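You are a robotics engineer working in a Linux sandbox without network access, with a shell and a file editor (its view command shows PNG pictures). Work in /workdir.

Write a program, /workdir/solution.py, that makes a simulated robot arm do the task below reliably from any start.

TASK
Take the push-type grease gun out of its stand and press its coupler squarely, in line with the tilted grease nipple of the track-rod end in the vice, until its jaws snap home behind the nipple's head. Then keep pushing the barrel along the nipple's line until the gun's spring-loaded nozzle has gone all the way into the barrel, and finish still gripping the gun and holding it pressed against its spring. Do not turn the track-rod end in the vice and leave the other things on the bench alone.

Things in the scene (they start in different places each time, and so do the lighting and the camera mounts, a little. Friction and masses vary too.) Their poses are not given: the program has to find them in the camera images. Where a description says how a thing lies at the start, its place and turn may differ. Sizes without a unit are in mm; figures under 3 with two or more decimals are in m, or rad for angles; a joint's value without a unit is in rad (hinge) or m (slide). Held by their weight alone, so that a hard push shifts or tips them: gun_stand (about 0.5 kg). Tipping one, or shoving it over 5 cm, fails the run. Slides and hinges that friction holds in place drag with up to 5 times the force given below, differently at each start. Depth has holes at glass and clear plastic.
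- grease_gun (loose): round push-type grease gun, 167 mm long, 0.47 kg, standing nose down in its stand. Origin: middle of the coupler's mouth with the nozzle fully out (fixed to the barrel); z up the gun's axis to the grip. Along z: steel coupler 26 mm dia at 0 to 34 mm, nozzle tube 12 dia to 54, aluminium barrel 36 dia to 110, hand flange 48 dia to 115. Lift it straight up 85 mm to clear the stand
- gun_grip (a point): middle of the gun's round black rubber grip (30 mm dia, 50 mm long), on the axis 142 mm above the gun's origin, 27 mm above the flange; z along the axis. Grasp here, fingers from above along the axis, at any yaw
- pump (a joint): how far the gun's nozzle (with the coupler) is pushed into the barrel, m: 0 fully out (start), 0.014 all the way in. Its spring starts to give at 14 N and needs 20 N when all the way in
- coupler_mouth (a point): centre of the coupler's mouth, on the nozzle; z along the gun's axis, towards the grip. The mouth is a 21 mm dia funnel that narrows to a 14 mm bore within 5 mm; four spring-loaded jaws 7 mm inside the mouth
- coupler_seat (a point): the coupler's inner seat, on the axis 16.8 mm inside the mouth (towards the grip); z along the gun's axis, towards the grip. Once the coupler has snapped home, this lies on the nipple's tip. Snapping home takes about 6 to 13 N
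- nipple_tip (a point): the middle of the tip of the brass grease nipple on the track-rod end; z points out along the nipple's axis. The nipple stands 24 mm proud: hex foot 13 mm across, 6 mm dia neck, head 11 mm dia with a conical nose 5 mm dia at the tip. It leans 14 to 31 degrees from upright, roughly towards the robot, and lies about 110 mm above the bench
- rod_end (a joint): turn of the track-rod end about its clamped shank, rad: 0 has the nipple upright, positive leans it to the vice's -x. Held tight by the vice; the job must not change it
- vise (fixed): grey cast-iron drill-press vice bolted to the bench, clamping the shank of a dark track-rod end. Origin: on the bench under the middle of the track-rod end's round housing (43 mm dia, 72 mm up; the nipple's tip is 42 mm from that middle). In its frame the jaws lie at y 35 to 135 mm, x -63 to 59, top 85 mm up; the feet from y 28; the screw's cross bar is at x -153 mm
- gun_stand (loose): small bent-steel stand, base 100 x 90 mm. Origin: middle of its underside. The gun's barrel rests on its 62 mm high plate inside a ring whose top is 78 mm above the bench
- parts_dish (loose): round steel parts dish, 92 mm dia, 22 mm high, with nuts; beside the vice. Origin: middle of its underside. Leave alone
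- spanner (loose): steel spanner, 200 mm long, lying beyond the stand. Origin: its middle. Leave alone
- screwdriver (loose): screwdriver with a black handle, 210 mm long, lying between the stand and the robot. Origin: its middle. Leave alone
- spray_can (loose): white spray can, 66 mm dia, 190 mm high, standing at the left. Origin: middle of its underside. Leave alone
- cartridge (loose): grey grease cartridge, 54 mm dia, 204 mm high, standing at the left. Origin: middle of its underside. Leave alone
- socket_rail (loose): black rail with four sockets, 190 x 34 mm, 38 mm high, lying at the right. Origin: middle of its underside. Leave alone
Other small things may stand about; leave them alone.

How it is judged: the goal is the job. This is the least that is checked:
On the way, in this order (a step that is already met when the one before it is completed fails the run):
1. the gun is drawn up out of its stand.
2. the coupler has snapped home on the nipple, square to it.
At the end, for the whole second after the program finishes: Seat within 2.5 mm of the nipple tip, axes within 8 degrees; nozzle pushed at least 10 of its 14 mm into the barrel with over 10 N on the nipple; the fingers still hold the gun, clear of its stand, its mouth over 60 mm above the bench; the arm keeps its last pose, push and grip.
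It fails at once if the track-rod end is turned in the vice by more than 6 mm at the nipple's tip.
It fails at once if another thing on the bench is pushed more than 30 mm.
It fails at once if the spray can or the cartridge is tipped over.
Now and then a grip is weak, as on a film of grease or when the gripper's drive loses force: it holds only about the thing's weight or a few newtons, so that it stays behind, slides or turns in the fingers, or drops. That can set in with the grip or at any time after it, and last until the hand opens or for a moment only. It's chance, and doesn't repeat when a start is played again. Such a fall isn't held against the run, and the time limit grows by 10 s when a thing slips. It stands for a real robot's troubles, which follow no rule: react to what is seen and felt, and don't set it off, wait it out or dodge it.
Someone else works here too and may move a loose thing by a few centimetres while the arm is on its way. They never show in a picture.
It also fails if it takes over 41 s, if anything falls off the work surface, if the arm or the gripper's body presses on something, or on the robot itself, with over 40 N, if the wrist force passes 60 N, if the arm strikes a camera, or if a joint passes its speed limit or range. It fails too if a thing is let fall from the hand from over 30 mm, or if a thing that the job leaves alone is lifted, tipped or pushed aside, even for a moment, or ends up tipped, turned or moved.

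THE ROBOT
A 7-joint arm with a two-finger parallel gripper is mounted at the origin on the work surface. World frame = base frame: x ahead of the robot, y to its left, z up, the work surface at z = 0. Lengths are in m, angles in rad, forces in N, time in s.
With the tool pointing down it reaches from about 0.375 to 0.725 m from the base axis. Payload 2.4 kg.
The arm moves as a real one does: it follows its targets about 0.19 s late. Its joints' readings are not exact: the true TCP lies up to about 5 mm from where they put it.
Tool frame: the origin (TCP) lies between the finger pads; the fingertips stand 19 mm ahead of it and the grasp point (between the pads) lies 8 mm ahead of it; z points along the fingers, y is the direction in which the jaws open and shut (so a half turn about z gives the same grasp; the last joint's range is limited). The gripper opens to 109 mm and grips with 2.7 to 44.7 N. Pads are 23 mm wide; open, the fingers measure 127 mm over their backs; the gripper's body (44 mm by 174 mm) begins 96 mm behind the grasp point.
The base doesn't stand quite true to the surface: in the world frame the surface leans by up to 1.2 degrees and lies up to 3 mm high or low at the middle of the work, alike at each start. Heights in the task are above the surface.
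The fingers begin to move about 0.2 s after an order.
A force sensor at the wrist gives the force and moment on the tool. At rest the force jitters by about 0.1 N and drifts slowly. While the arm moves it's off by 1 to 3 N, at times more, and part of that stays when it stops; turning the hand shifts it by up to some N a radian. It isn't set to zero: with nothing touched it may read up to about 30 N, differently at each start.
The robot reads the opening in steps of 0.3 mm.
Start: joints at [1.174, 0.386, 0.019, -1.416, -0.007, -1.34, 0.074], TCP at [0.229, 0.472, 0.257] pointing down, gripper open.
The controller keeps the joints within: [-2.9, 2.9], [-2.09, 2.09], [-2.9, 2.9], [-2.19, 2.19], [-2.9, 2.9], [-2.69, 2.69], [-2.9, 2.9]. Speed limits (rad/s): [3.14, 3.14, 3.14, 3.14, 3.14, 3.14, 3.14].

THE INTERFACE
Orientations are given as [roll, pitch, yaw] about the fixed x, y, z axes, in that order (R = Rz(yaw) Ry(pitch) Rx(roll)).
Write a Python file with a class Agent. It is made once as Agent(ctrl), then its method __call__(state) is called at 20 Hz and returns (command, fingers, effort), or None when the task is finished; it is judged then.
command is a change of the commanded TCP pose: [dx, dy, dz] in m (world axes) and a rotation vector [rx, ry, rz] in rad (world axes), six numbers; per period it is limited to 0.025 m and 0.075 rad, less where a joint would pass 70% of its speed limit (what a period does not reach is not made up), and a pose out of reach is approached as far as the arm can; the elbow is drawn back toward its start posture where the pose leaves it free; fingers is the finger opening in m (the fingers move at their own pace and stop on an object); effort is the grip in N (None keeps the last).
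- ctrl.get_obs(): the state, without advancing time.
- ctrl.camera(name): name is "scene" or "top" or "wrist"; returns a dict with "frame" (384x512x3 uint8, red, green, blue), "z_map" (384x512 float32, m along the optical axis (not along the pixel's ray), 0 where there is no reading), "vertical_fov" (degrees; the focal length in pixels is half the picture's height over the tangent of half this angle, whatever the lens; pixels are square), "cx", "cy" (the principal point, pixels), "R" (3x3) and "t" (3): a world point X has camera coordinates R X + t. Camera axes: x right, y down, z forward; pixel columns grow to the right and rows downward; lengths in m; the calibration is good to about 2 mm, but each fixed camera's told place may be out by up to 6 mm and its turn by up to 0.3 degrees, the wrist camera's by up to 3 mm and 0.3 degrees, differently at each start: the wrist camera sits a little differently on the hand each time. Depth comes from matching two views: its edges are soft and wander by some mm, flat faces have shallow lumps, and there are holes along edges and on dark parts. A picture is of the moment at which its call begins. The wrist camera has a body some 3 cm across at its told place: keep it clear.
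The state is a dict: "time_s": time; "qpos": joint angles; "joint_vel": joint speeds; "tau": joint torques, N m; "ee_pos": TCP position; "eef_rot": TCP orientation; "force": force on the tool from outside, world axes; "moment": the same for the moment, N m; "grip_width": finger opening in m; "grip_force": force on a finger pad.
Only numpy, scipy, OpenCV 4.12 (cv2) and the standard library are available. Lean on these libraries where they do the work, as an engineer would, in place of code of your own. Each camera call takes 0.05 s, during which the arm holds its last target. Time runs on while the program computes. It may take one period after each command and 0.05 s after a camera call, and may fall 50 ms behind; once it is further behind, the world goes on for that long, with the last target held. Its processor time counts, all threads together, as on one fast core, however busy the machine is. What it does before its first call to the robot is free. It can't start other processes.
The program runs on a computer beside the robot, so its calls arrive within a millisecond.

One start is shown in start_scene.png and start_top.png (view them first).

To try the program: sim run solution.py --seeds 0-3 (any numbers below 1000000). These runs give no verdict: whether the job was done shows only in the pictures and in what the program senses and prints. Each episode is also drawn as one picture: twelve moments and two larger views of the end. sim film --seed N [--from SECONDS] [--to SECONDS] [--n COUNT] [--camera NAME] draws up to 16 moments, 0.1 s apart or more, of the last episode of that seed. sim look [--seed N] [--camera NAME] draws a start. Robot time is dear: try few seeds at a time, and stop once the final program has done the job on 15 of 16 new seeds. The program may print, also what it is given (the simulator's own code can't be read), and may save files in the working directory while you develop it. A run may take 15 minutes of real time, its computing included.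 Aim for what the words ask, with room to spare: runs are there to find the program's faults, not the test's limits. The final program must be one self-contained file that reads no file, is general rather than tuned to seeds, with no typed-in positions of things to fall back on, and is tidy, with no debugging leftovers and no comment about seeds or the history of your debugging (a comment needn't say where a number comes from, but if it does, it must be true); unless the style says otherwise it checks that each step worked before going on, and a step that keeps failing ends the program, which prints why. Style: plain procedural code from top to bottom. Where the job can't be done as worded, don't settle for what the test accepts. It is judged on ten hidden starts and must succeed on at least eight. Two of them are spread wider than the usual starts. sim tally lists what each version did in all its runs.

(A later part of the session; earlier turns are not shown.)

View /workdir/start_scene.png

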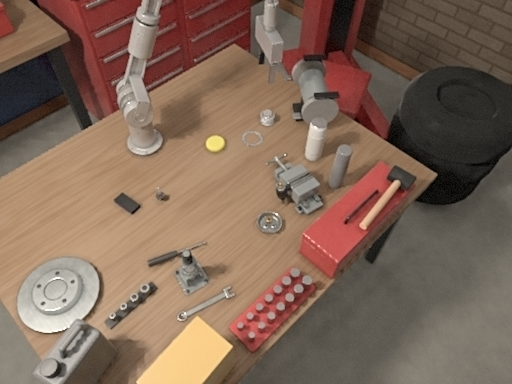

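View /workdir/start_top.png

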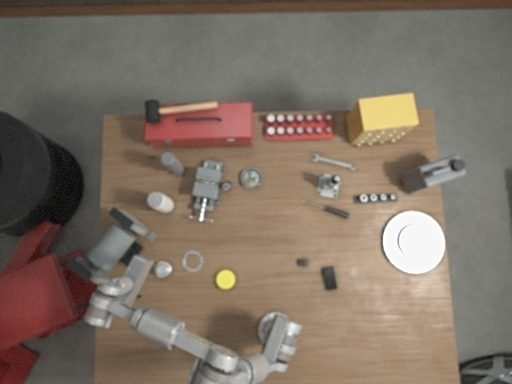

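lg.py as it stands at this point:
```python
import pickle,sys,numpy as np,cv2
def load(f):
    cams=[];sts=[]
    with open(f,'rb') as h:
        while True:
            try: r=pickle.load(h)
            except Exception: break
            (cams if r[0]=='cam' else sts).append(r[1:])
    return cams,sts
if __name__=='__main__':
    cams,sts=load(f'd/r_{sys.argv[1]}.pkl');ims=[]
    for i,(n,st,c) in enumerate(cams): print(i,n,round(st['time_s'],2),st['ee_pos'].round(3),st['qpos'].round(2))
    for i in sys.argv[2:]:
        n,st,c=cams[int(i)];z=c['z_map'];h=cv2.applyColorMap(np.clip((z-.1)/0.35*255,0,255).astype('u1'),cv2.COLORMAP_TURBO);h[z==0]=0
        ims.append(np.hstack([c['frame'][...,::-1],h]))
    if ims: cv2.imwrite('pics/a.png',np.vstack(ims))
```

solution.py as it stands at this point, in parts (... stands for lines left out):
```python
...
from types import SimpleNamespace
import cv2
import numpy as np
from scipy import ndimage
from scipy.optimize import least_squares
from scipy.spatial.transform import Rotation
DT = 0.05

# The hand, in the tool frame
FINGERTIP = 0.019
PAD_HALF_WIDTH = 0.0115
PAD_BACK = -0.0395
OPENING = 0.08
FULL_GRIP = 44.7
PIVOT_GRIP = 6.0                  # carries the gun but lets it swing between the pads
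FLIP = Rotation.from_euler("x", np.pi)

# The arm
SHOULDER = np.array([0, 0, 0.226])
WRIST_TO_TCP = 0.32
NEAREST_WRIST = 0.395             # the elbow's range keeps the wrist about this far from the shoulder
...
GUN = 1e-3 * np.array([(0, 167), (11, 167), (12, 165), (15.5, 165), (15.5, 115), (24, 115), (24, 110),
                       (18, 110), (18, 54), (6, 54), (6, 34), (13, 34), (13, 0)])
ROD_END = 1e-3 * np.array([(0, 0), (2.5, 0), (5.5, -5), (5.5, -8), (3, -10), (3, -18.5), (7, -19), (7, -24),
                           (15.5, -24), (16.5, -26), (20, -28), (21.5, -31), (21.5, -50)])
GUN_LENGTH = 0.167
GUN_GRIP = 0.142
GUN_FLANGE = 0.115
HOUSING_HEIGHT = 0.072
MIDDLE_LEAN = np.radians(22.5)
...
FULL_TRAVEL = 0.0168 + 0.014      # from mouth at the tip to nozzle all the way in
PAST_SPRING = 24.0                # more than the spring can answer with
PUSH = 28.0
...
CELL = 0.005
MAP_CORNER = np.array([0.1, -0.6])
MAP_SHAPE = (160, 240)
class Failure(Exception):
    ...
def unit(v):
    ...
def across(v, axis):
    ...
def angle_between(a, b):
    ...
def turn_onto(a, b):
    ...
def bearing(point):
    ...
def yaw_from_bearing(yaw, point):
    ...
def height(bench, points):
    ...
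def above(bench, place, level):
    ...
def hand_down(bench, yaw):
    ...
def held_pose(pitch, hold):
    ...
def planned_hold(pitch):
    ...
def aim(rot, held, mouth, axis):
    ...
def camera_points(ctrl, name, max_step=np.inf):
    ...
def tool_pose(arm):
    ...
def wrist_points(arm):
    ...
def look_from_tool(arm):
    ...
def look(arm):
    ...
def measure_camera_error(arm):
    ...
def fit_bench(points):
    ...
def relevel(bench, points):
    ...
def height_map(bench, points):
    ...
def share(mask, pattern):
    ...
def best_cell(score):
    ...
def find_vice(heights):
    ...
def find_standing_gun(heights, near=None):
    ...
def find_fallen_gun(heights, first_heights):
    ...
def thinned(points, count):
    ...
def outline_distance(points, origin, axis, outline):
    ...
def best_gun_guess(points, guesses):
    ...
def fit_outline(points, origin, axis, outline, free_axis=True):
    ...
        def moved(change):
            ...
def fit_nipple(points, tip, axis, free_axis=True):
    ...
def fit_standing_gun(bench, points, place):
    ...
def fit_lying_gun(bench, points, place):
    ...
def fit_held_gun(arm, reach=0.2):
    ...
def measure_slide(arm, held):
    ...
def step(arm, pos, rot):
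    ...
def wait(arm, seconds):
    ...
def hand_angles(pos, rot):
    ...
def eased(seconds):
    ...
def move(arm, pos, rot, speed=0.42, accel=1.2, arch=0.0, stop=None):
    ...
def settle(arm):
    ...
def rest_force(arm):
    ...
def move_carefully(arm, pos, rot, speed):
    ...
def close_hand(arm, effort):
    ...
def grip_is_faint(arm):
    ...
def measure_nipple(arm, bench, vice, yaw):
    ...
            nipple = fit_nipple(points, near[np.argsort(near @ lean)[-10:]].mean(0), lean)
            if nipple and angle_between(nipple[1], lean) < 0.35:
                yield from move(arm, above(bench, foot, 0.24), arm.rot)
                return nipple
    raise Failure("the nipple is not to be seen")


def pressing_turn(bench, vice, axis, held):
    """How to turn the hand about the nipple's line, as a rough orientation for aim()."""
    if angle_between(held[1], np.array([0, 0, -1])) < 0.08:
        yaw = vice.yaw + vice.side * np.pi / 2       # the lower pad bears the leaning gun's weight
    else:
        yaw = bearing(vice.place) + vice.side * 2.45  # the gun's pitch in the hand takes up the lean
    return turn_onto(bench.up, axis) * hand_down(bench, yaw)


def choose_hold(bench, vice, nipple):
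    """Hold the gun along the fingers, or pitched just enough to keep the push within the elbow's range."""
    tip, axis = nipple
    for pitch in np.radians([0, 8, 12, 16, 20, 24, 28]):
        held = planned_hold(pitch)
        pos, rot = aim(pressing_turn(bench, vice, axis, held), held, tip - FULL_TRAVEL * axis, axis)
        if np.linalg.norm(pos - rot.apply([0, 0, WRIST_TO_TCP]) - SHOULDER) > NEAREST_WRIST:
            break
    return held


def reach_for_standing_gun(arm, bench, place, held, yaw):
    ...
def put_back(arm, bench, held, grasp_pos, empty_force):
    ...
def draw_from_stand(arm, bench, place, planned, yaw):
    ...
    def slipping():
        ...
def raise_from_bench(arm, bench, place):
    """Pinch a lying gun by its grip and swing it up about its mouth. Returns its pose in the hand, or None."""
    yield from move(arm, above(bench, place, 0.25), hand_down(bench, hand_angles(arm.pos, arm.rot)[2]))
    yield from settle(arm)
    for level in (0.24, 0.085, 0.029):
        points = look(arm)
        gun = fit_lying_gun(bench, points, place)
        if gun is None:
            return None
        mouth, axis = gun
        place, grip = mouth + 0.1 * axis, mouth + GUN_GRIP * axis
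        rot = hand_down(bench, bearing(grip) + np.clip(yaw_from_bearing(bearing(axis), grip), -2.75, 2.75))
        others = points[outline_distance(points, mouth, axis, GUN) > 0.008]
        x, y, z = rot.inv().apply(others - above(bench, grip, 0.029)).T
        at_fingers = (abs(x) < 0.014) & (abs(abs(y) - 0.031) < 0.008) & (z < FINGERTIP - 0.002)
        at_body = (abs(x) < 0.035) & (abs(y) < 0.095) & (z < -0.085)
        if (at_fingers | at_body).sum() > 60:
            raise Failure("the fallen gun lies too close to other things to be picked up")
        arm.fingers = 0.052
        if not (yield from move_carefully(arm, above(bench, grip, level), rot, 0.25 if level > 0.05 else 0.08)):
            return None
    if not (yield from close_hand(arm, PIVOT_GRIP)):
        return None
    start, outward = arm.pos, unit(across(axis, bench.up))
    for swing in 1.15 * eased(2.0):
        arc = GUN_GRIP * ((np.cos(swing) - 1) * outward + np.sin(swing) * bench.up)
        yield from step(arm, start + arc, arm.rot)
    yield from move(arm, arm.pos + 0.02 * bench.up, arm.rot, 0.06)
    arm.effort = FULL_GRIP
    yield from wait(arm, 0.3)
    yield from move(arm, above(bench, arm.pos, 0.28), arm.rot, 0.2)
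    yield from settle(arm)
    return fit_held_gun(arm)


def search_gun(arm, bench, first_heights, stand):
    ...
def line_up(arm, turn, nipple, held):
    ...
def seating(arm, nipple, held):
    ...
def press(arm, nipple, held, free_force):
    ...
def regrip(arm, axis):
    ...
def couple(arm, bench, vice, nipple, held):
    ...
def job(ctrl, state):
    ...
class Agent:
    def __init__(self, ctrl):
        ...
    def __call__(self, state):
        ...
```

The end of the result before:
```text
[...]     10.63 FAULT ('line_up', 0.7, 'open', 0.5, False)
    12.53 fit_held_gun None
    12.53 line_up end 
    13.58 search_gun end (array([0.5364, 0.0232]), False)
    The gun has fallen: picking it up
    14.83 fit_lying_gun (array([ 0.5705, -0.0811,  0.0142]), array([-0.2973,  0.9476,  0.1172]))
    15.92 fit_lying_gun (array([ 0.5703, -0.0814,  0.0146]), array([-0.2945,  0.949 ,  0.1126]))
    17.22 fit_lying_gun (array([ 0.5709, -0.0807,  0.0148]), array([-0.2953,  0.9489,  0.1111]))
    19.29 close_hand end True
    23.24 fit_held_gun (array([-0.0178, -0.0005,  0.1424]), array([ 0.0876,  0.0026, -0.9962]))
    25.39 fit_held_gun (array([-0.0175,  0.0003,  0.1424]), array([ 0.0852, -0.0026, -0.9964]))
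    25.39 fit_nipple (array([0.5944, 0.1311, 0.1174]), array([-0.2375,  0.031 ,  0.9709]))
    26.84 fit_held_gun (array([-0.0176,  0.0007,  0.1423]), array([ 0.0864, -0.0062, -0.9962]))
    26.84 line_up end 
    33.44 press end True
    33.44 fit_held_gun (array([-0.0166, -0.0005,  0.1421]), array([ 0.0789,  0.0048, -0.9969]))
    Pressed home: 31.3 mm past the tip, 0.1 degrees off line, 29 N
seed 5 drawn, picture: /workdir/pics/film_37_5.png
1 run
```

```bash
cd /workdir; sed -i 's/^PIVOT_GRIP = 6.0 /PIVOT_GRIP = 7.0 /; s/arm.pos + 0.02 \* bench.up, arm.rot, 0.06/arm.pos + 0.01 * bench.up, arm.rot, 0.06/' solution.py; . t.sh;  t 0 "('press',0.8,'weak',99,True)" d;  t 6 "('line_up',0.7,'weak',1.3,True)" e; t 8 "('press',0.05,'open',0.1,False)" f
```

View /workdir/pics/film_36_4.png

```text
seed 0: ran (23.57 s, 0.12 s of it while the program computed)
  peaks (forces smoothed over 0.04 s; joint_speed as a share of its limit): {'wrist_N': 28.91, 'joint_speed': 0.41}
  printed:
    log /workdir/d/r_52262.pkl
     0.00 measure_camera_error [-0.0003  0.0005 -0.0002]
     3.57 fit_nipple (array([0.5036, 0.1011, 0.1147]), array([-0.4303,  0.2017,  0.8798]))
     4.07 choose_hold (array([-0.   , -0.   ,  0.137]), array([ 0.,  0., -1.]))
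     6.22 fit_standing_gun (array([ 0.5848, -0.1959,  0.0101]), array([ 0.0166, -0.0103,  0.9998]))
     7.47 fit_standing_gun (array([ 0.5856, -0.1962,  0.01  ]), array([ 0.0166, -0.0103,  0.9998]))
     8.47 close_hand end True
     8.47 fit_held_gun (array([0.0016, 0.0005, 0.1367]), array([-0.0065, -0.005 , -1.    ]))
    10.17 fit_held_gun (array([0.0014, 0.0005, 0.1368]), array([-0.0048, -0.0053, -1.    ]))
    12.82 fit_held_gun (array([ 0.0013, -0.001 ,  0.137 ]), array([-0.0049,  0.0057, -1.    ]))
    12.82 fit_nipple (array([0.5042, 0.1013, 0.1148]), array([-0.4303,  0.2017,  0.8798]))
    14.27 fit_held_gun (array([ 0.0015, -0.0019,  0.1369]), array([-0.0059,  0.0131, -0.9999]))
    14.27 line_up end 
    15.32 FAULT ('press', 0.8, 'weak', 99, True)
    19.67 press end True
    19.67 fit_held_gun (array([-0.0023, -0.0018,  0.1342]), array([ 0.0252,  0.0117, -0.9996]))
    The gun has shifted in the fingers: gripping anew
    20.57 close_hand end True
    20.57 fit_held_gun (array([-0.0014, -0.0015,  0.1342]), array([ 0.0135,  0.0084, -0.9999]))
    20.87 regrip end (array([-0.0014, -0.0015,  0.1342]), array([ 0.0135,  0.0084, -0.9999]))
    22.22 press end True
    22.22 fit_held_gun (array([-0.0014, -0.0014,  0.1342]), array([ 0.0127,  0.0088, -0.9999]))
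    Pressed home: 31.8 mm past the tip, 0.4 degrees off line, 26 N
seed 0 drawn, picture: /workdir/pics/film_38_0.png
1 run
seed 6: ran (16.74 s, 0.14 s of it while the program computed)
  peaks (forces smoothed over 0.04 s; joint_speed as a share of its limit): {'wrist_N': 6.16, 'joint_speed': 0.35}
  printed:
    log /workdir/d/r_50939.pkl
     0.00 measure_camera_error [ 0.001   0.0006 -0.0011]
     2.52 fit_nipple (array([0.5069, 0.2542, 0.1204]), array([-0.267 ,  0.0302,  0.9632]))
     3.02 choose_hold (array([-0.   , -0.   ,  0.137]), array([ 0.,  0., -1.]))
     5.32 fit_standing_gun (array([ 0.5539, -0.1292,  0.0112]), array([ 0.0125, -0.0082,  0.9999]))
     6.57 fit_standing_gun (array([ 0.5542, -0.1291,  0.0112]), array([ 0.0125, -0.0082,  0.9999]))
     7.17 fit_standing_gun (array([ 0.5544, -0.1291,  0.0112]), array([ 0.0125, -0.0082,  0.9999]))
     8.17 close_hand end True
     8.17 fit_held_gun (array([ 0.0001, -0.0005,  0.1353]), array([-0.0002,  0.0032, -1.    ]))
     9.87 fit_held_gun (array([ 0.0004, -0.0006,  0.1353]), array([-0.0024,  0.0049, -1.    ]))
    10.57 FAULT ('line_up', 0.7, 'weak', 1.3, True)
    12.57 fit_held_gun None
    12.57 line_up end 
    14.22 search_gun end (array([0.5078, 0.2184]), False)
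    The gun has fallen: picking it up
    15.32 fit_lying_gun (array([0.4091, 0.2034, 0.0206]), array([0.9749, 0.2026, 0.0928]))
    Giving up: the fallen gun lies too close to other things to be picked up
seed 6 drawn, picture: /workdir/pics/film_39_6.png
1 run
seed 8: ran (19.48 s, 0.08 s of it while the program computed)
  peaks (forces smoothed over 0.04 s; joint_speed as a share of its limit): {'wrist_N': 29.33, 'joint_speed': 0.43}
  printed:
    log /workdir/d/r_2417.pkl
     0.00 measure_camera_error [ 0.0004 -0.0013 -0.0003]
     2.88 fit_nipple (array([0.5482, 0.1628, 0.1169]), array([-0.355 , -0.1104,  0.9283]))
     3.38 choose_hold (array([-0.   , -0.   ,  0.137]), array([ 0.,  0., -1.]))
     5.43 fit_standing_gun (array([ 0.6204, -0.0812,  0.0105]), array([ 0.0145, -0.0096,  0.9998]))
     6.63 fit_standing_gun (array([ 0.6203, -0.0811,  0.0104]), array([ 0.0145, -0.0096,  0.9998]))
     7.23 fit_standing_gun (array([ 0.6202, -0.081 ,  0.0103]), array([ 0.0145, -0.0096,  0.9998]))
     8.23 close_hand end True
     8.23 fit_held_gun (array([0.0005, 0.0011, 0.135 ]), array([-0.0042, -0.0093, -0.9999]))
     9.93 fit_held_gun (array([0.0003, 0.0004, 0.135 ]), array([-0.003 , -0.0043, -1.    ]))
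    12.33 fit_held_gun (array([0.0004, 0.0004, 0.1349]), array([-0.0028, -0.0043, -1.    ]))
    12.33 fit_nipple (array([0.5488, 0.163 , 0.1172]), array([-0.355 , -0.1104,  0.9283]))
    13.78 fit_held_gun (array([0.0002, 0.0002, 0.1349]), array([-0.0022, -0.0031, -1.    ]))
    13.78 line_up end 
    14.13 FAULT ('press', 0.05, 'open', 0.1, False)
    18.13 press end True
    18.13 fit_held_gun (array([ 0.0013, -0.0045,  0.1515]), array([-0.0046,  0.0316, -0.9995]))
    Pressed home: 31.8 mm past the tip, 1.3 degrees off line, 26 N
seed 8 drawn, picture: /workdir/pics/film_40_8.png
1 run
```

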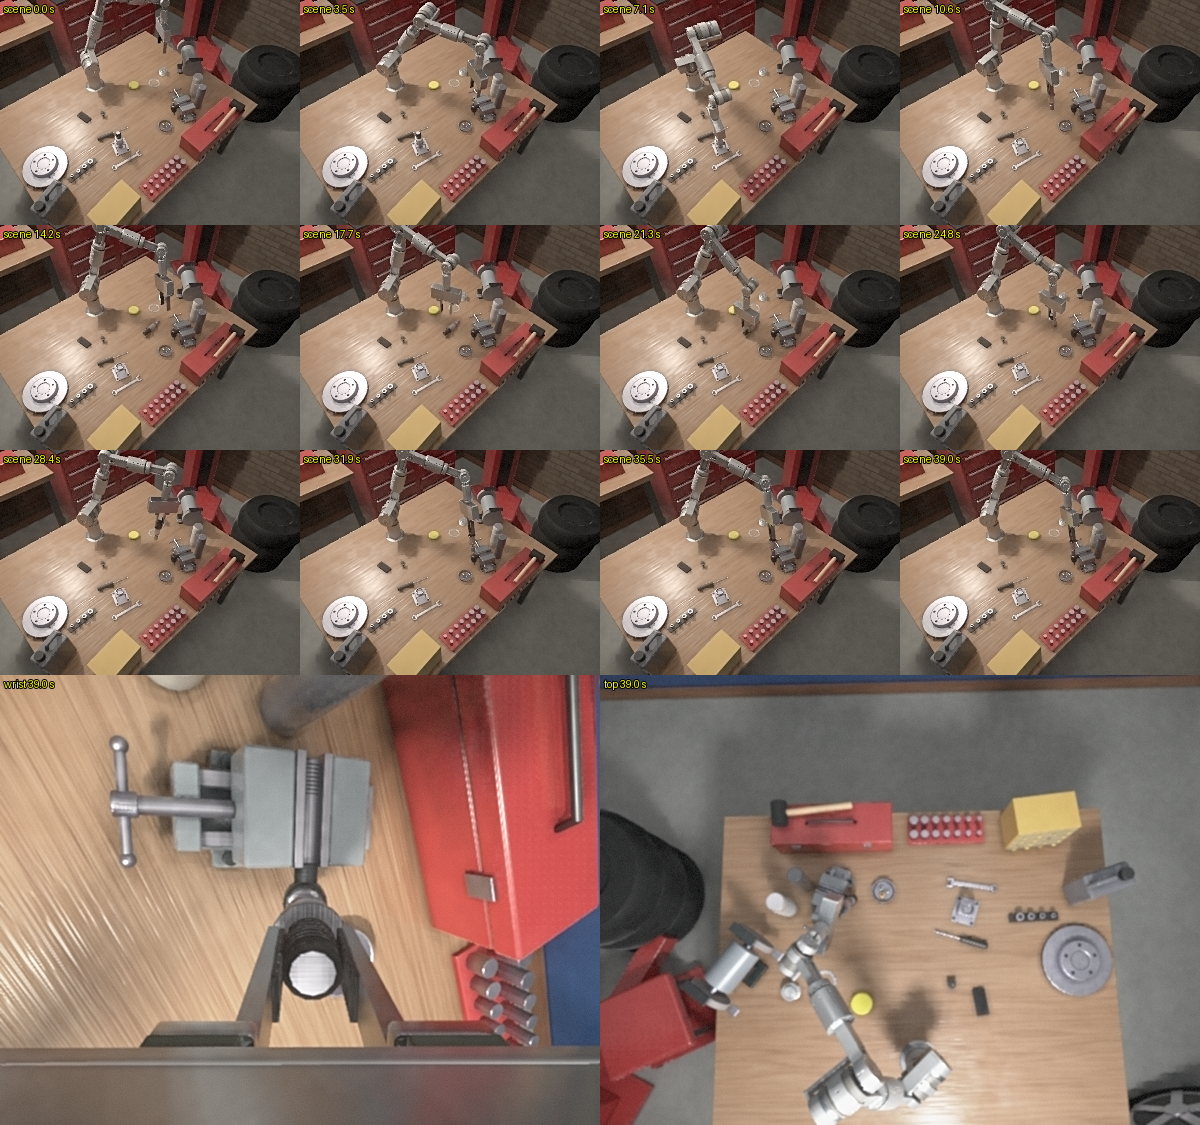

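```bash
cd /workdir; rm -f d/r_*; cat solution.py harness.py > dev.py; sim run dev.py --seeds 10-21 > o1.txt; grep -E "^seed.*:|peaks|log|Pressed|gun |Giving|coupler|None|False" o1.txt | grep -v -e fit_standing -e "fit_held_gun (" ; grep -E "^seed.*:|fit_held" o1.txt | awk '/^seed/{printf "\n%s ",$2} /fit_held/{match($0,/0\.1[0-9]+ *\]/); printf "%s ", substr($0,RSTART,6)}'
```

```text
seed 10: ran (22.6 s, 0.15 s of it while the program computed)
  peaks (forces smoothed over 0.04 s; joint_speed as a share of its limit): {'wrist_N': 28.07, 'joint_speed': 0.35}
    log /workdir/d/r_33991.pkl
    Pressed home: 31.0 mm past the tip, 1.0 degrees off line, 28 N
seed 11: ran (21.79 s, 0.09 s of it while the program computed)
  peaks (forces smoothed over 0.04 s; joint_speed as a share of its limit): {'wrist_N': 22.44, 'joint_speed': 0.44}
    log /workdir/d/r_77575.pkl
    Pressed home: 31.6 mm past the tip, 0.0 degrees off line, 26 N
seed 12: ran (27.2 s, 0.1 s of it while the program computed)
  peaks (forces smoothed over 0.04 s; joint_speed as a share of its limit): {'wrist_N': 30.47, 'joint_speed': 0.26}
    log /workdir/d/r_42242.pkl
    The gun has shifted in the fingers: gripping anew
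    Pressed home: 30.8 mm past the tip, 0.4 degrees off line, 28 N
seed 13: ran (21.07 s, 0.12 s of it while the program computed)
  peaks (forces smoothed over 0.04 s; joint_speed as a share of its limit): {'wrist_N': 25.82, 'joint_speed': 0.52}
    log /workdir/d/r_26268.pkl
    Pressed home: 31.9 mm past the tip, 0.5 degrees off line, 29 N
seed 14: ran (22.38 s, 0.08 s of it while the program computed)
  peaks (forces smoothed over 0.04 s; joint_speed as a share of its limit): {'wrist_N': 27.77, 'joint_speed': 0.36}
    log /workdir/d/r_64194.pkl
    Pressed home: 32.2 mm past the tip, 0.7 degrees off line, 29 N
seed 15: ran (19.68 s, 0.08 s of it while the program computed)
  peaks (forces smoothed over 0.04 s; joint_speed as a share of its limit): {'wrist_N': 24.87, 'joint_speed': 0.4}
    log /workdir/d/r_21771.pkl
    Pressed home: 31.0 mm past the tip, 0.5 degrees off line, 27 N
seed 16: ran (24.27 s, 0.07 s of it while the program computed)
  peaks (forces smoothed over 0.04 s; joint_speed as a share of its limit): {'wrist_N': 28.05, 'joint_speed': 0.25}
    log /workdir/d/r_57452.pkl
    Pressed home: 31.5 mm past the tip, 0.7 degrees off line, 28 N
seed 17: ran (21.38 s, 0.08 s of it while the program computed)
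  peaks (forces smoothed over 0.04 s; joint_speed as a share of its limit): {'wrist_N': 26.6, 'joint_speed': 0.31}
    log /workdir/d/r_129243.pkl
    Pressed home: 30.8 mm past the tip, 0.7 degrees off line, 28 N
seed 18: ran (20.78 s, 0.08 s of it while the program computed)
  peaks (forces smoothed over 0.04 s; joint_speed as a share of its limit): {'wrist_N': 28.66, 'joint_speed': 0.31}
    log /workdir/d/r_55265.pkl
    Pressed home: 30.9 mm past the tip, 0.4 degrees off line, 29 N
seed 19: ran (22.05 s, 0.1 s of it while the program computed)
  peaks (forces smoothed over 0.04 s; joint_speed as a share of its limit): {'wrist_N': 29.52, 'joint_speed': 0.33}
    log /workdir/d/r_42674.pkl
    Pressed home: 31.9 mm past the tip, 0.3 degrees off line, 28 N
seed 20: ran (22.56 s, 0.11 s of it while the program computed)
  peaks (forces smoothed over 0.04 s; joint_speed as a share of its limit): {'wrist_N': 28.76, 'joint_speed': 0.21}
    log /workdir/d/r_110453.pkl
    Pressed home: 31.5 mm past the tip, 0.3 degrees off line, 28 N
seed 21: ran (19.55 s, 0.1 s of it while the program computed)
  peaks (forces smoothed over 0.04 s; joint_speed as a share of its limit): {'wrist_N': 23.12, 'joint_speed': 0.37}
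    log /workdir/d/r_64988.pkl
    Pressed home: 31.2 mm past the tip, 0.9 degrees off line, 27 N
seed 10 drawn, picture: /workdir/pics/film_52_10.png
seed 11 drawn, picture: /workdir/pics/film_52_11.png
seed 12 drawn, picture: /workdir/pics/film_52_12.png
seed 13 drawn, picture: /workdir/pics/film_52_13.png
seed 14 drawn, picture: /workdir/pics/film_52_14.png
seed 15 drawn, picture: /workdir/pics/film_52_15.png
seed 16 drawn, picture: /workdir/pics/film_52_16.png
seed 17 drawn, picture: /workdir/pics/film_52_17.png
seed 18 drawn, picture: /workdir/pics/film_52_18.png
seed 19 drawn, picture: /workdir/pics/film_52_19.png
seed 20 drawn, picture: /workdir/pics/film_52_20.png
seed 21 drawn, picture: /workdir/pics/film_52_21.png

10: 0.1362 0.1362 0.1362 0.136  0.1362 0.1359 
11: 0.1356 0.1357 0.1355 0.1356 0.1354 
12: 0.1367 0.1367 0.1369 0.137  0.135  0.1343 0.1343 
13: 0.1343 0.1343 0.1346 0.1346 0.1346 0.1348 
14: 0.1368 0.1369 0.1367 0.1368 0.1365 
15: 0.1362 0.1362 0.1362 0.1362 0.1359 
16: 0.1365 0.1365 0.1365 0.1364 0.1364 0.1361 
17: 0.1355 0.1356 0.1357 0.1356 0.1353 
18: 0.1361 0.1361 0.1359 0.1361 0.1358 
19: 0.1364 0.1365 0.1364 0.1363 0.1362 
20: 0.1364 0.1364 0.1363 0.1363 0.1361 
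21: 0.1364 0.1365 0.1364 0.1365 0.1361 
10 
11 
12 
13 
14 
15 
16 
17 
18 
19 
20 
21
```

```bash
cd /workdir; awk '/^seed 12:/,/^seed 13:/' o1.txt;awk '/^seed 13:/,/^seed 14:/' o1.txt;  awk '/^seed 16:/,/^seed 17:/' o1.txt; python3 - <<'E'
from lg import *
import glob
np.set_printoptions(precision=2,suppress=True,linewidth=200)
for f in glob.glob('d/r_*'):
    cams,sts=load(f);g=np.array([(s['time_s'],s['grip_force'],s['grip_width']) for s,o in sts]);i=np.argmax(g[:,1]>40);print(f,g[i+2:,1].min().round(1),g[i+2:,2].max().round(4),abs(np.array([s['qpos'] for s,o in sts])).max(0))
cams,sts=load('d/r_42242.pkl')
for s,o in sts[::2]:
    if 16<s['time_s']<27.3: print(round(s['time_s'],2),s['ee_pos']*1e3,s['force']-sts[330][0]['force'],round(s['grip_force'],1),round(s['grip_width']*1e3,1))
E
```

```text
seed 12: ran (27.2 s, 0.1 s of it while the program computed)
  peaks (forces smoothed over 0.04 s; joint_speed as a share of its limit): {'wrist_N': 30.47, 'joint_speed': 0.26}
  printed:
    log /workdir/d/r_42242.pkl
     0.00 measure_camera_error [ 0.0016 -0.0005 -0.0007]
     5.10 fit_nipple (array([ 0.4469, -0.2737,  0.1111]), array([-0.4496,  0.1147,  0.8858]))
     5.60 choose_hold (array([-0.   , -0.   ,  0.137]), array([ 0.,  0., -1.]))
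     8.55 fit_standing_gun (array([0.4261, 0.2944, 0.0167]), array([ 0.0122, -0.0136,  0.9998]))
    10.15 fit_standing_gun (array([0.4254, 0.2949, 0.017 ]), array([ 0.0122, -0.0136,  0.9998]))
    11.15 close_hand end True
    11.15 fit_held_gun (array([0.0004, 0.0007, 0.1367]), array([-0.0074, -0.0044, -1.    ]))
    12.85 fit_held_gun (array([ 0.0007, -0.0002,  0.1367]), array([-0.0091,  0.0022, -1.    ]))
    15.90 fit_held_gun (array([0.0008, 0.0003, 0.1369]), array([-0.01  , -0.0017, -0.9999]))
    15.90 fit_nipple (array([ 0.4479, -0.2735,  0.1112]), array([-0.4496,  0.1147,  0.8858]))
    17.35 fit_held_gun (array([0.0011, 0.0006, 0.137 ]), array([-0.0119, -0.0029, -0.9999]))
    17.35 line_up end 
    23.30 press end True
    23.30 fit_held_gun (array([-0.0022,  0.0003,  0.135 ]), array([ 0.013 , -0.002 , -0.9999]))
    The gun has shifted in the fingers: gripping anew
    24.20 close_hand end True
    24.20 fit_held_gun (array([-0.0009,  0.0003,  0.1343]), array([-0.0003, -0.0009, -1.    ]))
    24.50 regrip end (array([-0.0009,  0.0003,  0.1343]), array([-0.0003, -0.0009, -1.    ]))
    25.85 press end True
    25.85 fit_held_gun (array([-0.0005,  0.    ,  0.1343]), array([-0.0024,  0.    , -1.    ]))
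    Pressed home: 30.8 mm past the tip, 0.4 degrees off line, 28 N
seed 13: ran (21.07 s, 0.12 s of it while the program computed)
seed 13: ran (21.07 s, 0.12 s of it while the program computed)
  peaks (forces smoothed over 0.04 s; joint_speed as a share of its limit): {'wrist_N': 25.82, 'joint_speed': 0.52}
  printed:
    log /workdir/d/r_26268.pkl
     0.00 measure_camera_error [ 0.001   0.0011 -0.0006]
     4.22 fit_nipple (array([ 0.4137, -0.1426,  0.1123]), array([-0.4964,  0.1001,  0.8623]))
     4.72 choose_hold (array([-0.0384, -0.    ,  0.134 ]), array([ 0.2756,  0.    , -0.9613]))
     6.57 fit_standing_gun (array([0.4776, 0.2444, 0.0159]), array([ 0.0101, -0.0133,  0.9999]))
     7.82 fit_standing_gun (array([0.4775, 0.2444, 0.0158]), array([ 0.0101, -0.0133,  0.9999]))
     8.82 close_hand end True
     8.82 fit_held_gun (array([-0.0377,  0.0012,  0.1343]), array([ 0.2654, -0.0078, -0.9641]))
    10.52 fit_held_gun (array([-0.038 ,  0.0006,  0.1343]), array([ 0.2669, -0.0028, -0.9637]))
    12.77 fit_held_gun (array([-0.0364,  0.0001,  0.1346]), array([ 0.2567, -0.0002, -0.9665]))
    12.77 fit_nipple (array([ 0.4132, -0.1417,  0.1122]), array([-0.4964,  0.1001,  0.8623]))
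    13.87 fit_held_gun (array([-0.0363,  0.0009,  0.1346]), array([ 0.2564, -0.0043, -0.9666]))
    14.47 fit_held_gun (array([-0.0367,  0.0002,  0.1346]), array([ 0.2585,  0.001 , -0.966 ]))
    14.47 line_up end 
    19.72 press end True
    19.72 fit_held_gun (array([-0.0352,  0.0008,  0.1348]), array([ 0.2477, -0.0039, -0.9688]))
    Pressed home: 31.9 mm past the tip, 0.5 degrees off line, 29 N
seed 14: ran (22.38 s, 0.08 s of it while the program computed)
seed 16: ran (24.27 s, 0.07 s of it while the program computed)
  peaks (forces smoothed over 0.04 s; joint_speed as a share of its limit): {'wrist_N': 28.05, 'joint_speed': 0.25}
  printed:
    log /workdir/d/r_57452.pkl
     0.00 measure_camera_error [-0.0004 -0.0009 -0.0007]
     4.97 fit_nipple (array([ 0.5651, -0.2611,  0.1107]), array([-0.4508,  0.0544,  0.8909]))
     5.47 choose_hold (array([-0.   , -0.   ,  0.137]), array([ 0.,  0., -1.]))
     7.47 fit_standing_gun (array([0.5839, 0.2113, 0.0144]), array([ 0.014 , -0.0067,  0.9999]))
     8.28 fit_standing_gun (array([0.5837, 0.2117, 0.0144]), array([ 0.014 , -0.0067,  0.9999]))
     9.28 fit_standing_gun (array([0.5838, 0.2118, 0.0144]), array([ 0.014 , -0.0067,  0.9999]))
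    10.28 close_hand end True
    10.28 fit_held_gun (array([ 0.    , -0.0008,  0.1365]), array([-0.0016,  0.0073, -1.    ]))
    11.97 fit_held_gun (array([-0.0001, -0.0006,  0.1365]), array([-0.0005,  0.0066, -1.    ]))
    14.78 fit_held_gun (array([ 0.0003, -0.0007,  0.1365]), array([-0.0028,  0.0074, -1.    ]))
    14.78 fit_nipple (array([ 0.566 , -0.2606,  0.1106]), array([-0.4508,  0.0544,  0.8909]))
    16.23 fit_held_gun (array([-0.0003, -0.0005,  0.1364]), array([ 0.0012,  0.0068, -1.    ]))
    16.82 fit_held_gun (array([-0.0002, -0.0008,  0.1364]), array([-0.0001,  0.008 , -1.    ]))
    16.82 line_up end 
    22.93 press end True
    22.93 fit_held_gun (array([-0.0027, -0.0011,  0.1361]), array([ 0.0204,  0.0098, -0.9997]))
    Pressed home: 31.5 mm past the tip, 0.7 degrees off line, 28 N
seed 17: ran (21.38 s, 0.08 s of it while the program computed)
d/r_26268.pkl 44.7 0.0293 [1.18 0.41 0.46 2.11 0.39 1.35 2.9 ]
d/r_42674.pkl 44.7 0.0293 [1.18 0.59 0.27 2.   0.15 1.47 1.53]
d/r_55265.pkl 44.7 0.0293 [1.18 0.7  0.19 1.57 0.08 1.56 1.42]
d/r_33991.pkl 44.6 0.0293 [1.18 0.73 0.29 1.68 0.15 1.61 1.83]
d/r_64194.pkl 44.7 0.0293 [1.18 0.51 0.5  1.9  0.43 1.42 1.67]
d/r_42242.pkl 8.6 0.0367 [1.18 0.53 0.57 2.02 0.42 1.44 1.71]
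d/r_110453.pkl 44.7 0.0293 [1.18 0.53 0.52 1.99 0.21 1.43 1.68]
d/r_77575.pkl 44.7 0.0293 [1.18 0.43 0.42 1.87 0.49 1.4  1.5 ]
d/r_129243.pkl 44.7 0.0293 [1.18 0.68 0.13 1.45 0.17 1.58 1.56]
d/r_64988.pkl 44.7 0.0293 [1.18 0.57 0.14 1.7  0.49 1.5  1.33]
d/r_57452.pkl 44.7 0.0293 [1.18 0.71 0.49 1.79 0.3  1.57 1.71]
d/r_21771.pkl 44.6 0.0293 [1.18 0.57 0.2  1.85 0.59 1.5  1.33]
16.1 [ 375.5  -233.57  263.72] [-0.44  0.12  0.37] 44.7 29.3
16.2 [ 376.28 -234.4   263.52] [0.42 0.1  1.31] 44.7 29.3
16.3 [ 377.22 -238.43  259.47] [0.16 0.54 1.32] 44.7 29.3
16.4 [ 377.88 -245.19  253.  ] [0.51 0.41 0.34] 44.7 29.3
16.5 [ 378.66 -251.41  246.78] [0.61 0.43 0.07] 44.7 29.3
16.6 [ 378.37 -256.51  243.15] [-0.3  -0.61 -0.14] 44.7 29.3
16.7 [ 379.45 -257.34  241.89] [ 0.58 -0.34  0.68] 44.7 29.3
16.8 [ 381.19 -256.31  241.66] [0.18 0.18 0.64] 44.7 29.3
16.9 [ 382.39 -255.58  241.63] [0.17 0.43 0.78] 44.7 29.3
17.0 [ 382.51 -256.27  241.53] [-0.13 -0.01  0.01] 44.7 29.3
17.1 [ 382.58 -256.93  241.42] [ 0.09  0.11 -0.11] 44.7 29.3
17.2 [ 382.73 -257.41  241.78] [-0.15  0.14 -0.03] 44.7 29.3
17.3 [ 382.86 -257.85  242.41] [0. 0. 0.] 44.7 29.3
17.45 [ 382.23 -257.67  242.17] [-0.26  0.01  0.2 ] 44.7 29.3
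17.55 [ 382.03 -257.55  242.09] [0.35 0.05 0.14] 44.7 29.3
17.65 [ 381.89 -257.47  242.  ] [-0.06  0.07  0.49] 44.7 29.3
17.75 [ 382.04 -257.52  241.69] [-0.42 -0.31  0.27] 44.7 29.3
17.85 [ 382.46 -257.78  241.13] [-0.65 -0.2   0.3 ] 44.7 29.3
17.95 [ 383.39 -257.94  239.65] [0.08 0.3  1.32] 44.7 29.3
18.05 [ 384.34 -258.08  237.42] [-0.15  0.2   0.8 ] 44.7 29.3
18.15 [ 385.33 -258.29  235.12] [ 0.22 -0.53  0.19] 44.7 29.3
18.25 [ 386.35 -258.5   233.  ] [0.02 0.14 0.75] 44.7 29.3
18.35 [ 387.12 -258.67  231.28] [ 0.12 -0.05  0.5 ] 44.7 29.3
18.45 [ 387.75 -258.88  230.02] [ 0.13 -0.05  0.48] 44.7 29.3
18.55 [ 388.34 -259.01  228.86] [-0.57 -0.17  0.67] 44.7 29.3
18.65 [ 388.9  -259.18  227.77] [ 0.2  -0.54  0.29] 44.7 29.3
18.75 [ 389.34 -259.23  226.63] [-0.34  0.45  0.96] 44.7 29.3
18.85 [ 389.66 -259.26  225.38] [-0.37  0.53  1.16] 44.7 29.3
18.95 [ 389.65 -260.32  224.68] [-2.19  1.64  5.06] 44.7 29.3
19.05 [ 388.49 -263.52  224.16] [-2.61  0.92  4.89] 44.7 29.3
19.15 [ 389.39 -263.3   223.42] [-5.07  1.54  8.2 ] 44.7 29.3
19.25 [ 390.41 -262.67  222.26] [-4.87  1.45  8.37] 44.7 29.3
19.35 [ 390.93 -262.88  221.47] [-6.13  2.02 10.64] 44.7 29.3
19.45 [ 391.63 -263.01  220.29] [-2.92  0.53  5.87] 44.7 29.3
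19.55 [ 392.92 -262.    218.01] [ 1.15 -2.78 -4.38] 44.7 29.3
19.65 [ 393.84 -261.29  216.59] [ 0.32 -1.77 -0.3 ] 44.7 29.3
19.75 [ 393.87 -261.77  216.27] [-4.51  0.54  7.42] 44.7 29.3
19.85 [ 394.   -262.08  216.07] [-8.28  2.41 13.16] 44.7 29.3
19.95 [ 394.4  -262.18  215.21] [-8.7   2.61 13.41] 44.7 29.3
20.05 [ 394.87 -262.3   214.2 ] [-9.12  3.08 14.32] 44.7 29.3
20.15 [ 395.42 -262.42  213.24] [-9.44  2.55 14.51] 44.7 29.3
20.25 [ 395.88 -262.53  212.2 ] [-8.63  2.99 15.33] 44.7 29.3
20.35 [ 396.37 -262.68  211.18] [-9.72  3.07 15.52] 44.7 29.3
20.45 [ 396.9  -262.79  210.17] [-9.75  3.06 16.06] 44.7 29.3
20.55 [ 397.38 -262.9   209.14] [-9.75  3.59 15.76] 44.7 29.3
20.65 [ 397.91 -262.99  208.14] [-10.05   3.6   16.43] 44.7 29.3
20.75 [ 398.39 -263.09  207.1 ] [-10.39   3.29  16.81] 44.7 29.3
20.85 [ 398.85 -263.12  206.22] [-10.58   3.52  16.88] 44.7 29.3
20.95 [ 399.07 -263.25  205.67] [-10.55   3.62  17.33] 44.7 29.3
21.05 [ 399.28 -263.22  205.22] [-10.75   3.34  17.57] 44.7 29.3
21.15 [ 399.46 -263.28  204.89] [-10.95   3.51  17.63] 44.7 29.3
21.25 [ 399.57 -263.26  204.47] [-10.82   3.1   17.98] 44.7 29.3
21.35 [ 399.76 -263.33  204.18] [-10.54   3.75  18.52] 44.7 29.3
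21.45 [ 399.89 -263.38  203.83] [-10.68   3.91  18.54] 44.7 29.3
21.55 [ 400.06 -263.39  203.51] [-10.75   3.49  18.27] 44.7 29.3
21.65 [ 400.09 -263.48  203.34] [-12.28   4.19  21.3 ] 44.7 29.3
21.75 [ 400.05 -263.64  203.26] [-13.67   4.63  23.65] 44.7 29.3
21.85 [ 400.02 -263.77  203.2 ] [-14.89   5.39  25.6 ] 44.7 29.3
21.95 [ 400.02 -263.86  203.18] [-15.46   5.8   27.19] 44.7 29.3
22.05 [ 399.98 -263.97  203.13] [-15.9    5.96  28.29] 44.7 29.3
22.15 [ 399.98 -264.05  203.11] [-16.52   6.08  29.75] 44.7 29.3
22.25 [ 399.96 -263.98  203.07] [-16.41   5.93  28.97] 44.7 29.3
22.35 [ 399.97 -263.89  203.09] [-15.86   5.56  28.56] 44.7 29.3
22.45 [ 399.91 -263.84  203.05] [-15.39   5.16  27.66] 44.7 29.3
22.55 [ 399.88 -263.76  203.05] [-14.76   4.76  26.82] 44.7 29.3
22.65 [ 399.87 -263.71  203.07] [-14.14   4.81  26.16] 44.7 29.3
22.75 [ 399.86 -263.7   203.07] [-14.36   4.46  25.88] 44.7 29.3
22.85 [ 399.84 -263.68  203.09] [-13.91   4.23  25.88] 44.7 29.3
22.95 [ 399.84 -263.63  203.08] [-13.84   4.38  25.41] 44.7 29.3
23.05 [ 399.83 -263.62  203.09] [-13.87   4.19  25.3 ] 44.7 29.3
23.15 [ 399.8  -263.6   203.08] [-13.79   4.    25.23] 44.7 29.3
23.25 [ 399.8  -263.58  203.11] [-13.63   3.94  25.18] 44.7 29.3
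23.4 [ 399.79 -263.55  203.09] [-13.65   3.79  24.82] 44.7 29.3
23.5 [ 399.76 -263.55  203.09] [-13.54   3.82  24.84] 44.7 29.3
23.6 [ 400.37 -263.39  203.  ] [-8.8   2.82 18.76] 8.7 32.4
23.7 [ 400.95 -263.33  203.2 ] [-8.56  2.47 19.6 ] 8.7 36.2
23.8 [ 400.93 -263.28  203.14] [-8.56  2.54 19.  ] 8.7 36.7
23.9 [ 400.96 -263.31  203.07] [-8.29  2.61 19.16] 8.7 36.7
24.0 [ 401.15 -263.45  203.19] [-5.73  1.78 19.03] 11.4 33.9
24.1 [ 399.92 -263.11  202.43] [-12.1    3.69  21.68] 46.3 29.3
24.2 [ 399.89 -263.2   202.42] [-11.95   3.89  22.16] 46.5 29.3
24.35 [ 399.91 -263.13  202.42] [-11.63   3.61  22.01] 46.3 29.3
24.45 [ 399.88 -263.12  202.41] [-10.44   4.02  21.52] 46.2 29.3
24.55 [ 400.13 -262.77  202.5 ] [-11.49   4.14  22.18] 46.3 29.3
24.65 [ 400.35 -262.47  202.6 ] [-11.49   3.71  22.6 ] 46.3 29.3
24.75 [ 400.42 -262.39  202.6 ] [-11.65   4.01  22.83] 46.3 29.3
24.85 [ 400.39 -262.41  202.58] [-11.53   4.26  22.5 ] 46.4 29.3
24.95 [ 400.33 -262.44  202.54] [-10.99   4.37  22.5 ] 46.4 29.3
25.05 [ 400.34 -262.46  202.58] [-11.26   4.4   23.  ] 46.5 29.3
25.15 [ 400.38 -262.35  202.56] [-11.9    4.12  22.89] 46.5 29.3
25.25 [ 400.4  -262.32  202.54] [-12.22   4.08  23.34] 46.6 29.3
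25.35 [ 400.44 -262.25  202.52] [-12.4    3.7   23.13] 46.6 29.3
25.45 [ 400.47 -262.19  202.54] [-12.71   3.68  23.65] 46.7 29.3
25.55 [ 400.48 -262.16  202.54] [-13.18   3.73  23.91] 46.8 29.3
25.65 [ 400.44 -262.14  202.51] [-12.99   3.74  23.96] 46.8 29.3
25.75 [ 400.47 -262.15  202.54] [-12.93   3.68  23.81] 46.8 29.3
25.85 [ 400.44 -262.15  202.53] [-13.15   3.8   24.14] 46.9 29.3
```

```bash
cd /workdir; cat > ik.py <<'E'
import numpy as np,solution as S,itertools,sys
from types import SimpleNamespace as NS
from scipy.spatial.transform import Rotation as Rot
np.set_printoptions(precision=2,suppress=True,linewidth=200)
off=np.array([[0,0,.1129],[0,.0318,.1129],[0,.0318,.2338],[0,-.0316,.2338],[0,-.0316,.178],[0,-.018,.178],[0,-.018,.1598],[0,0,.1598]]);sg=[1,1,1,-1,1,-1,1]
def rz(a):c,s=np.cos(a),np.sin(a);return np.array([[c,-s,0],[s,c,0],[0,0,1]])
def ry(a):c,s=np.cos(a),np.sin(a);return np.array([[c,0,s],[0,1,0],[-s,0,c]])
def fk(q):
    R=np.eye(3);p=np.zeros(3);A=[];O=[]
    for i in range(7):
        p=p+R@off[i];O.append(p);A.append(sg[i]*R[:,1 if i%2 else 2]);R=R@(ry if i%2 else rz)(sg[i]*q[i])
    p=p+R@off[7];A=np.array(A);return p,R@np.diag([-1,-1,1]),np.vstack([np.cross(A,p-np.array(O)).T,A.T])
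q0=np.array([1.174,0.386,0.019,-1.416,-0.007,-1.34,0.074])
def ik(pos,rot,b,yaw):
    q=q0.copy();q[0]=b;q[6]=b-yaw
    for i in range(60):
        p,R,J=fk(q);e=np.r_[pos-p,Rot.from_matrix(rot.as_matrix()@R.T).as_rotvec()];Ji=np.linalg.pinv(J)
        pull=np.zeros(7);pull[2]=-q[2];q=q+.5*Ji@e+.3*(np.eye(7)-Ji@J)@pull
    return q
b=NS(plane=np.zeros(3),up=np.array([0,0,1.]),lean=Rot.identity())
src=open('solution.py').read()
for spin in (2.45,2.25,2.1):
  g={};exec(src.replace('vice.side * 2.45','vice.side * %f'%spin),g);rows=[]
  for r,skew,th in itertools.product((.41,.44,.48,.52,.6),(-.9,-.5,-.2,0,.14,.16,.4,.9),(14,24,32)):
    v=NS(place=np.array([r,0]),yaw=skew,side=1 if skew<.15 else -1);ax=Rot.from_euler('yz',[-np.radians(th),skew]).apply([0,0,1]);tip=np.array([r,0,.075])+.042*ax
    h=g['choose_hold'](b,v,(tip,ax));turn=g['pressing_turn'](b,v,ax,h);pos,rot=S.aim(turn,h,tip-.031*ax,ax)
    q=ik(pos,rot,0,S.hand_angles(pos,rot)[2]);rows.append([r,skew,th,np.degrees(np.arcsin(h[1][0])),*q])
  rows=np.array(rows);print(spin,'max',abs(rows[:,3:]).max(0),'min q6',abs(rows[:,9]).min());print(rows[(abs(rows[:,10])>2.7)|(abs(rows[:,7])>2.185)])
E
python3 ik.py
```

```text
2.45 max [28.    0.73  0.44  0.    2.22  0.8   1.13  3.1 ] min q6 0.3477930648315915
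[[ 0.41 -0.9  32.    0.    0.73  0.08  0.   -2.22 -0.68 -1.    0.49]
 [ 0.41  0.   32.   28.   -0.22 -0.02 -0.   -2.11  0.4  -0.99 -2.97]
 [ 0.41  0.14 24.   12.   -0.13 -0.07 -0.   -2.13  0.29 -0.88 -2.77]
 [ 0.41  0.14 32.   24.   -0.31 -0.02 -0.   -2.13  0.47 -0.98 -3.1 ]
 [ 0.41  0.16 24.   12.    0.17 -0.09 -0.   -2.18 -0.15 -0.83  2.73]
 [ 0.41  0.16 32.   28.    0.32 -0.05  0.   -2.19 -0.32 -0.94  3.02]
 [ 0.44 -0.5  24.    0.    0.43 -0.03  0.   -2.22 -0.49 -0.76 -0.31]
 [ 0.44  0.   32.   24.   -0.17 -0.   -0.   -2.1   0.38 -0.9  -2.91]
 [ 0.44  0.14 32.   20.   -0.25 -0.01 -0.   -2.12  0.47 -0.89 -3.05]
 [ 0.44  0.16 32.   24.    0.26 -0.03 -0.   -2.17 -0.3  -0.85  2.95]
 [ 0.48 -0.5  32.    8.    0.41  0.02  0.   -2.19 -0.5  -0.7  -1.7 ]
 [ 0.48  0.   32.   16.   -0.08 -0.   -0.   -2.12  0.31 -0.72 -2.78]
 [ 0.48  0.14 32.   16.   -0.19  0.03 -0.   -2.09  0.45 -0.79 -2.98]
 [ 0.48  0.16 32.   16.    0.17 -0.01 -0.   -2.17 -0.23 -0.68  2.81]
 [ 0.52 -0.5  32.    0.    0.45  0.09 -0.   -2.21 -0.8  -0.65 -0.02]
 [ 0.52  0.14 32.    8.   -0.1   0.04 -0.   -2.11  0.38 -0.59 -2.85]]
2.25 max [28.    0.73  0.44  0.    2.25  0.8   1.13  3.09] min q6 0.3477930648315915
[[ 0.41 -0.9  32.    0.    0.73  0.08  0.   -2.22 -0.68 -1.    0.49]
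 [ 0.41 -0.5  24.    8.    0.34 -0.08  0.   -2.19 -0.25 -0.81 -1.77]
 [ 0.41  0.   32.   28.   -0.31 -0.02 -0.   -2.14  0.52 -0.99 -2.95]
 [ 0.41  0.14 32.   28.   -0.42  0.03 -0.   -2.11  0.58 -1.07 -3.09]
 [ 0.41  0.16 24.   16.    0.26 -0.08  0.   -2.18 -0.27 -0.87  2.71]
 [ 0.41  0.16 32.   28.    0.41 -0.07  0.   -2.25 -0.45 -0.92  3.02]
 [ 0.41  0.4  32.   28.    0.2  -0.07 -0.   -2.2  -0.26 -0.87  2.66]
 [ 0.44 -0.5  24.    0.    0.43 -0.03  0.   -2.22 -0.49 -0.76 -0.31]
 [ 0.44  0.   32.   24.   -0.25 -0.01 -0.   -2.13  0.5  -0.89 -2.88]
 [ 0.44  0.14 32.   24.   -0.36  0.04 -0.   -2.1   0.58 -0.97 -3.03]
 [ 0.44  0.16 32.   28.    0.37 -0.    0.   -2.19 -0.45 -0.9   2.98]
 [ 0.48 -0.5  32.    8.    0.4   0.01  0.   -2.21 -0.49 -0.66 -1.51]
 [ 0.48  0.   32.   16.   -0.12 -0.01 -0.   -2.14  0.41 -0.7  -2.71]
 [ 0.48  0.14 32.   16.   -0.24  0.03 -0.   -2.11  0.54 -0.79 -2.91]
 [ 0.48  0.16 32.   16.    0.22 -0.03 -0.   -2.21 -0.34 -0.65  2.76]
 [ 0.52 -0.5  32.    0.    0.45  0.09 -0.   -2.21 -0.8  -0.65 -0.02]
 [ 0.52  0.14 32.    8.   -0.12  0.04 -0.   -2.12  0.44 -0.58 -2.73]
 [ 0.52  0.16 32.    8.    0.1   0.01 -0.   -2.19 -0.14 -0.49  2.49]]
2.1 max [28.    0.73  0.44  0.    2.29  0.8   1.13  3.07] min q6 0.3477930648315915
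[[ 0.41 -0.9  32.    0.    0.73  0.08  0.   -2.22 -0.68 -1.    0.49]
 [ 0.41 -0.5  24.    8.    0.33 -0.09  0.   -2.2  -0.24 -0.79 -1.63]
 [ 0.41 -0.2  32.   28.   -0.2  -0.09 -0.   -2.19  0.47 -0.87 -2.68]
 [ 0.41  0.   32.   28.   -0.38 -0.03 -0.   -2.17  0.61 -0.98 -2.94]
 [ 0.41  0.14 32.   28.   -0.48  0.04 -0.   -2.14  0.66 -1.07 -3.07]
 [ 0.41  0.16 24.   16.    0.29 -0.09  0.   -2.21 -0.33 -0.84  2.64]
 [ 0.41  0.16 32.   28.    0.47 -0.08  0.   -2.29 -0.55 -0.9   3.02]
 [ 0.41  0.4  32.   28.    0.26 -0.1   0.   -2.25 -0.36 -0.83  2.66]
 [ 0.44 -0.5  24.    0.    0.43 -0.03  0.   -2.22 -0.49 -0.76 -0.31]
 [ 0.44  0.   32.   28.   -0.34  0.03 -0.   -2.11  0.61 -0.96 -2.91]
 [ 0.44  0.14 32.   28.   -0.44  0.09 -0.   -2.08  0.67 -1.05 -3.03]
 [ 0.44  0.16 24.    8.    0.16 -0.08 -0.   -2.2  -0.17 -0.7   2.39]
 [ 0.44  0.16 32.   28.    0.42 -0.02  0.   -2.24 -0.56 -0.88  2.98]
 [ 0.44  0.4  32.   28.    0.23 -0.03 -0.   -2.19 -0.35 -0.81  2.63]
 [ 0.48 -0.5  32.   12.    0.33 -0.    0.   -2.19 -0.34 -0.64 -1.56]
 [ 0.48  0.   32.   20.   -0.22  0.02 -0.   -2.11  0.54 -0.78 -2.75]
 [ 0.48  0.14 32.   20.   -0.33  0.07 -0.   -2.08  0.64 -0.87 -2.91]
 [ 0.48  0.16 32.   20.    0.29 -0.01 -0.   -2.22 -0.49 -0.7   2.81]
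 [ 0.52 -0.5  32.    0.    0.45  0.09 -0.   -2.21 -0.8  -0.65 -0.02]
 [ 0.52  0.16 32.   12.    0.17  0.02 -0.   -2.19 -0.33 -0.53  2.56]]
```

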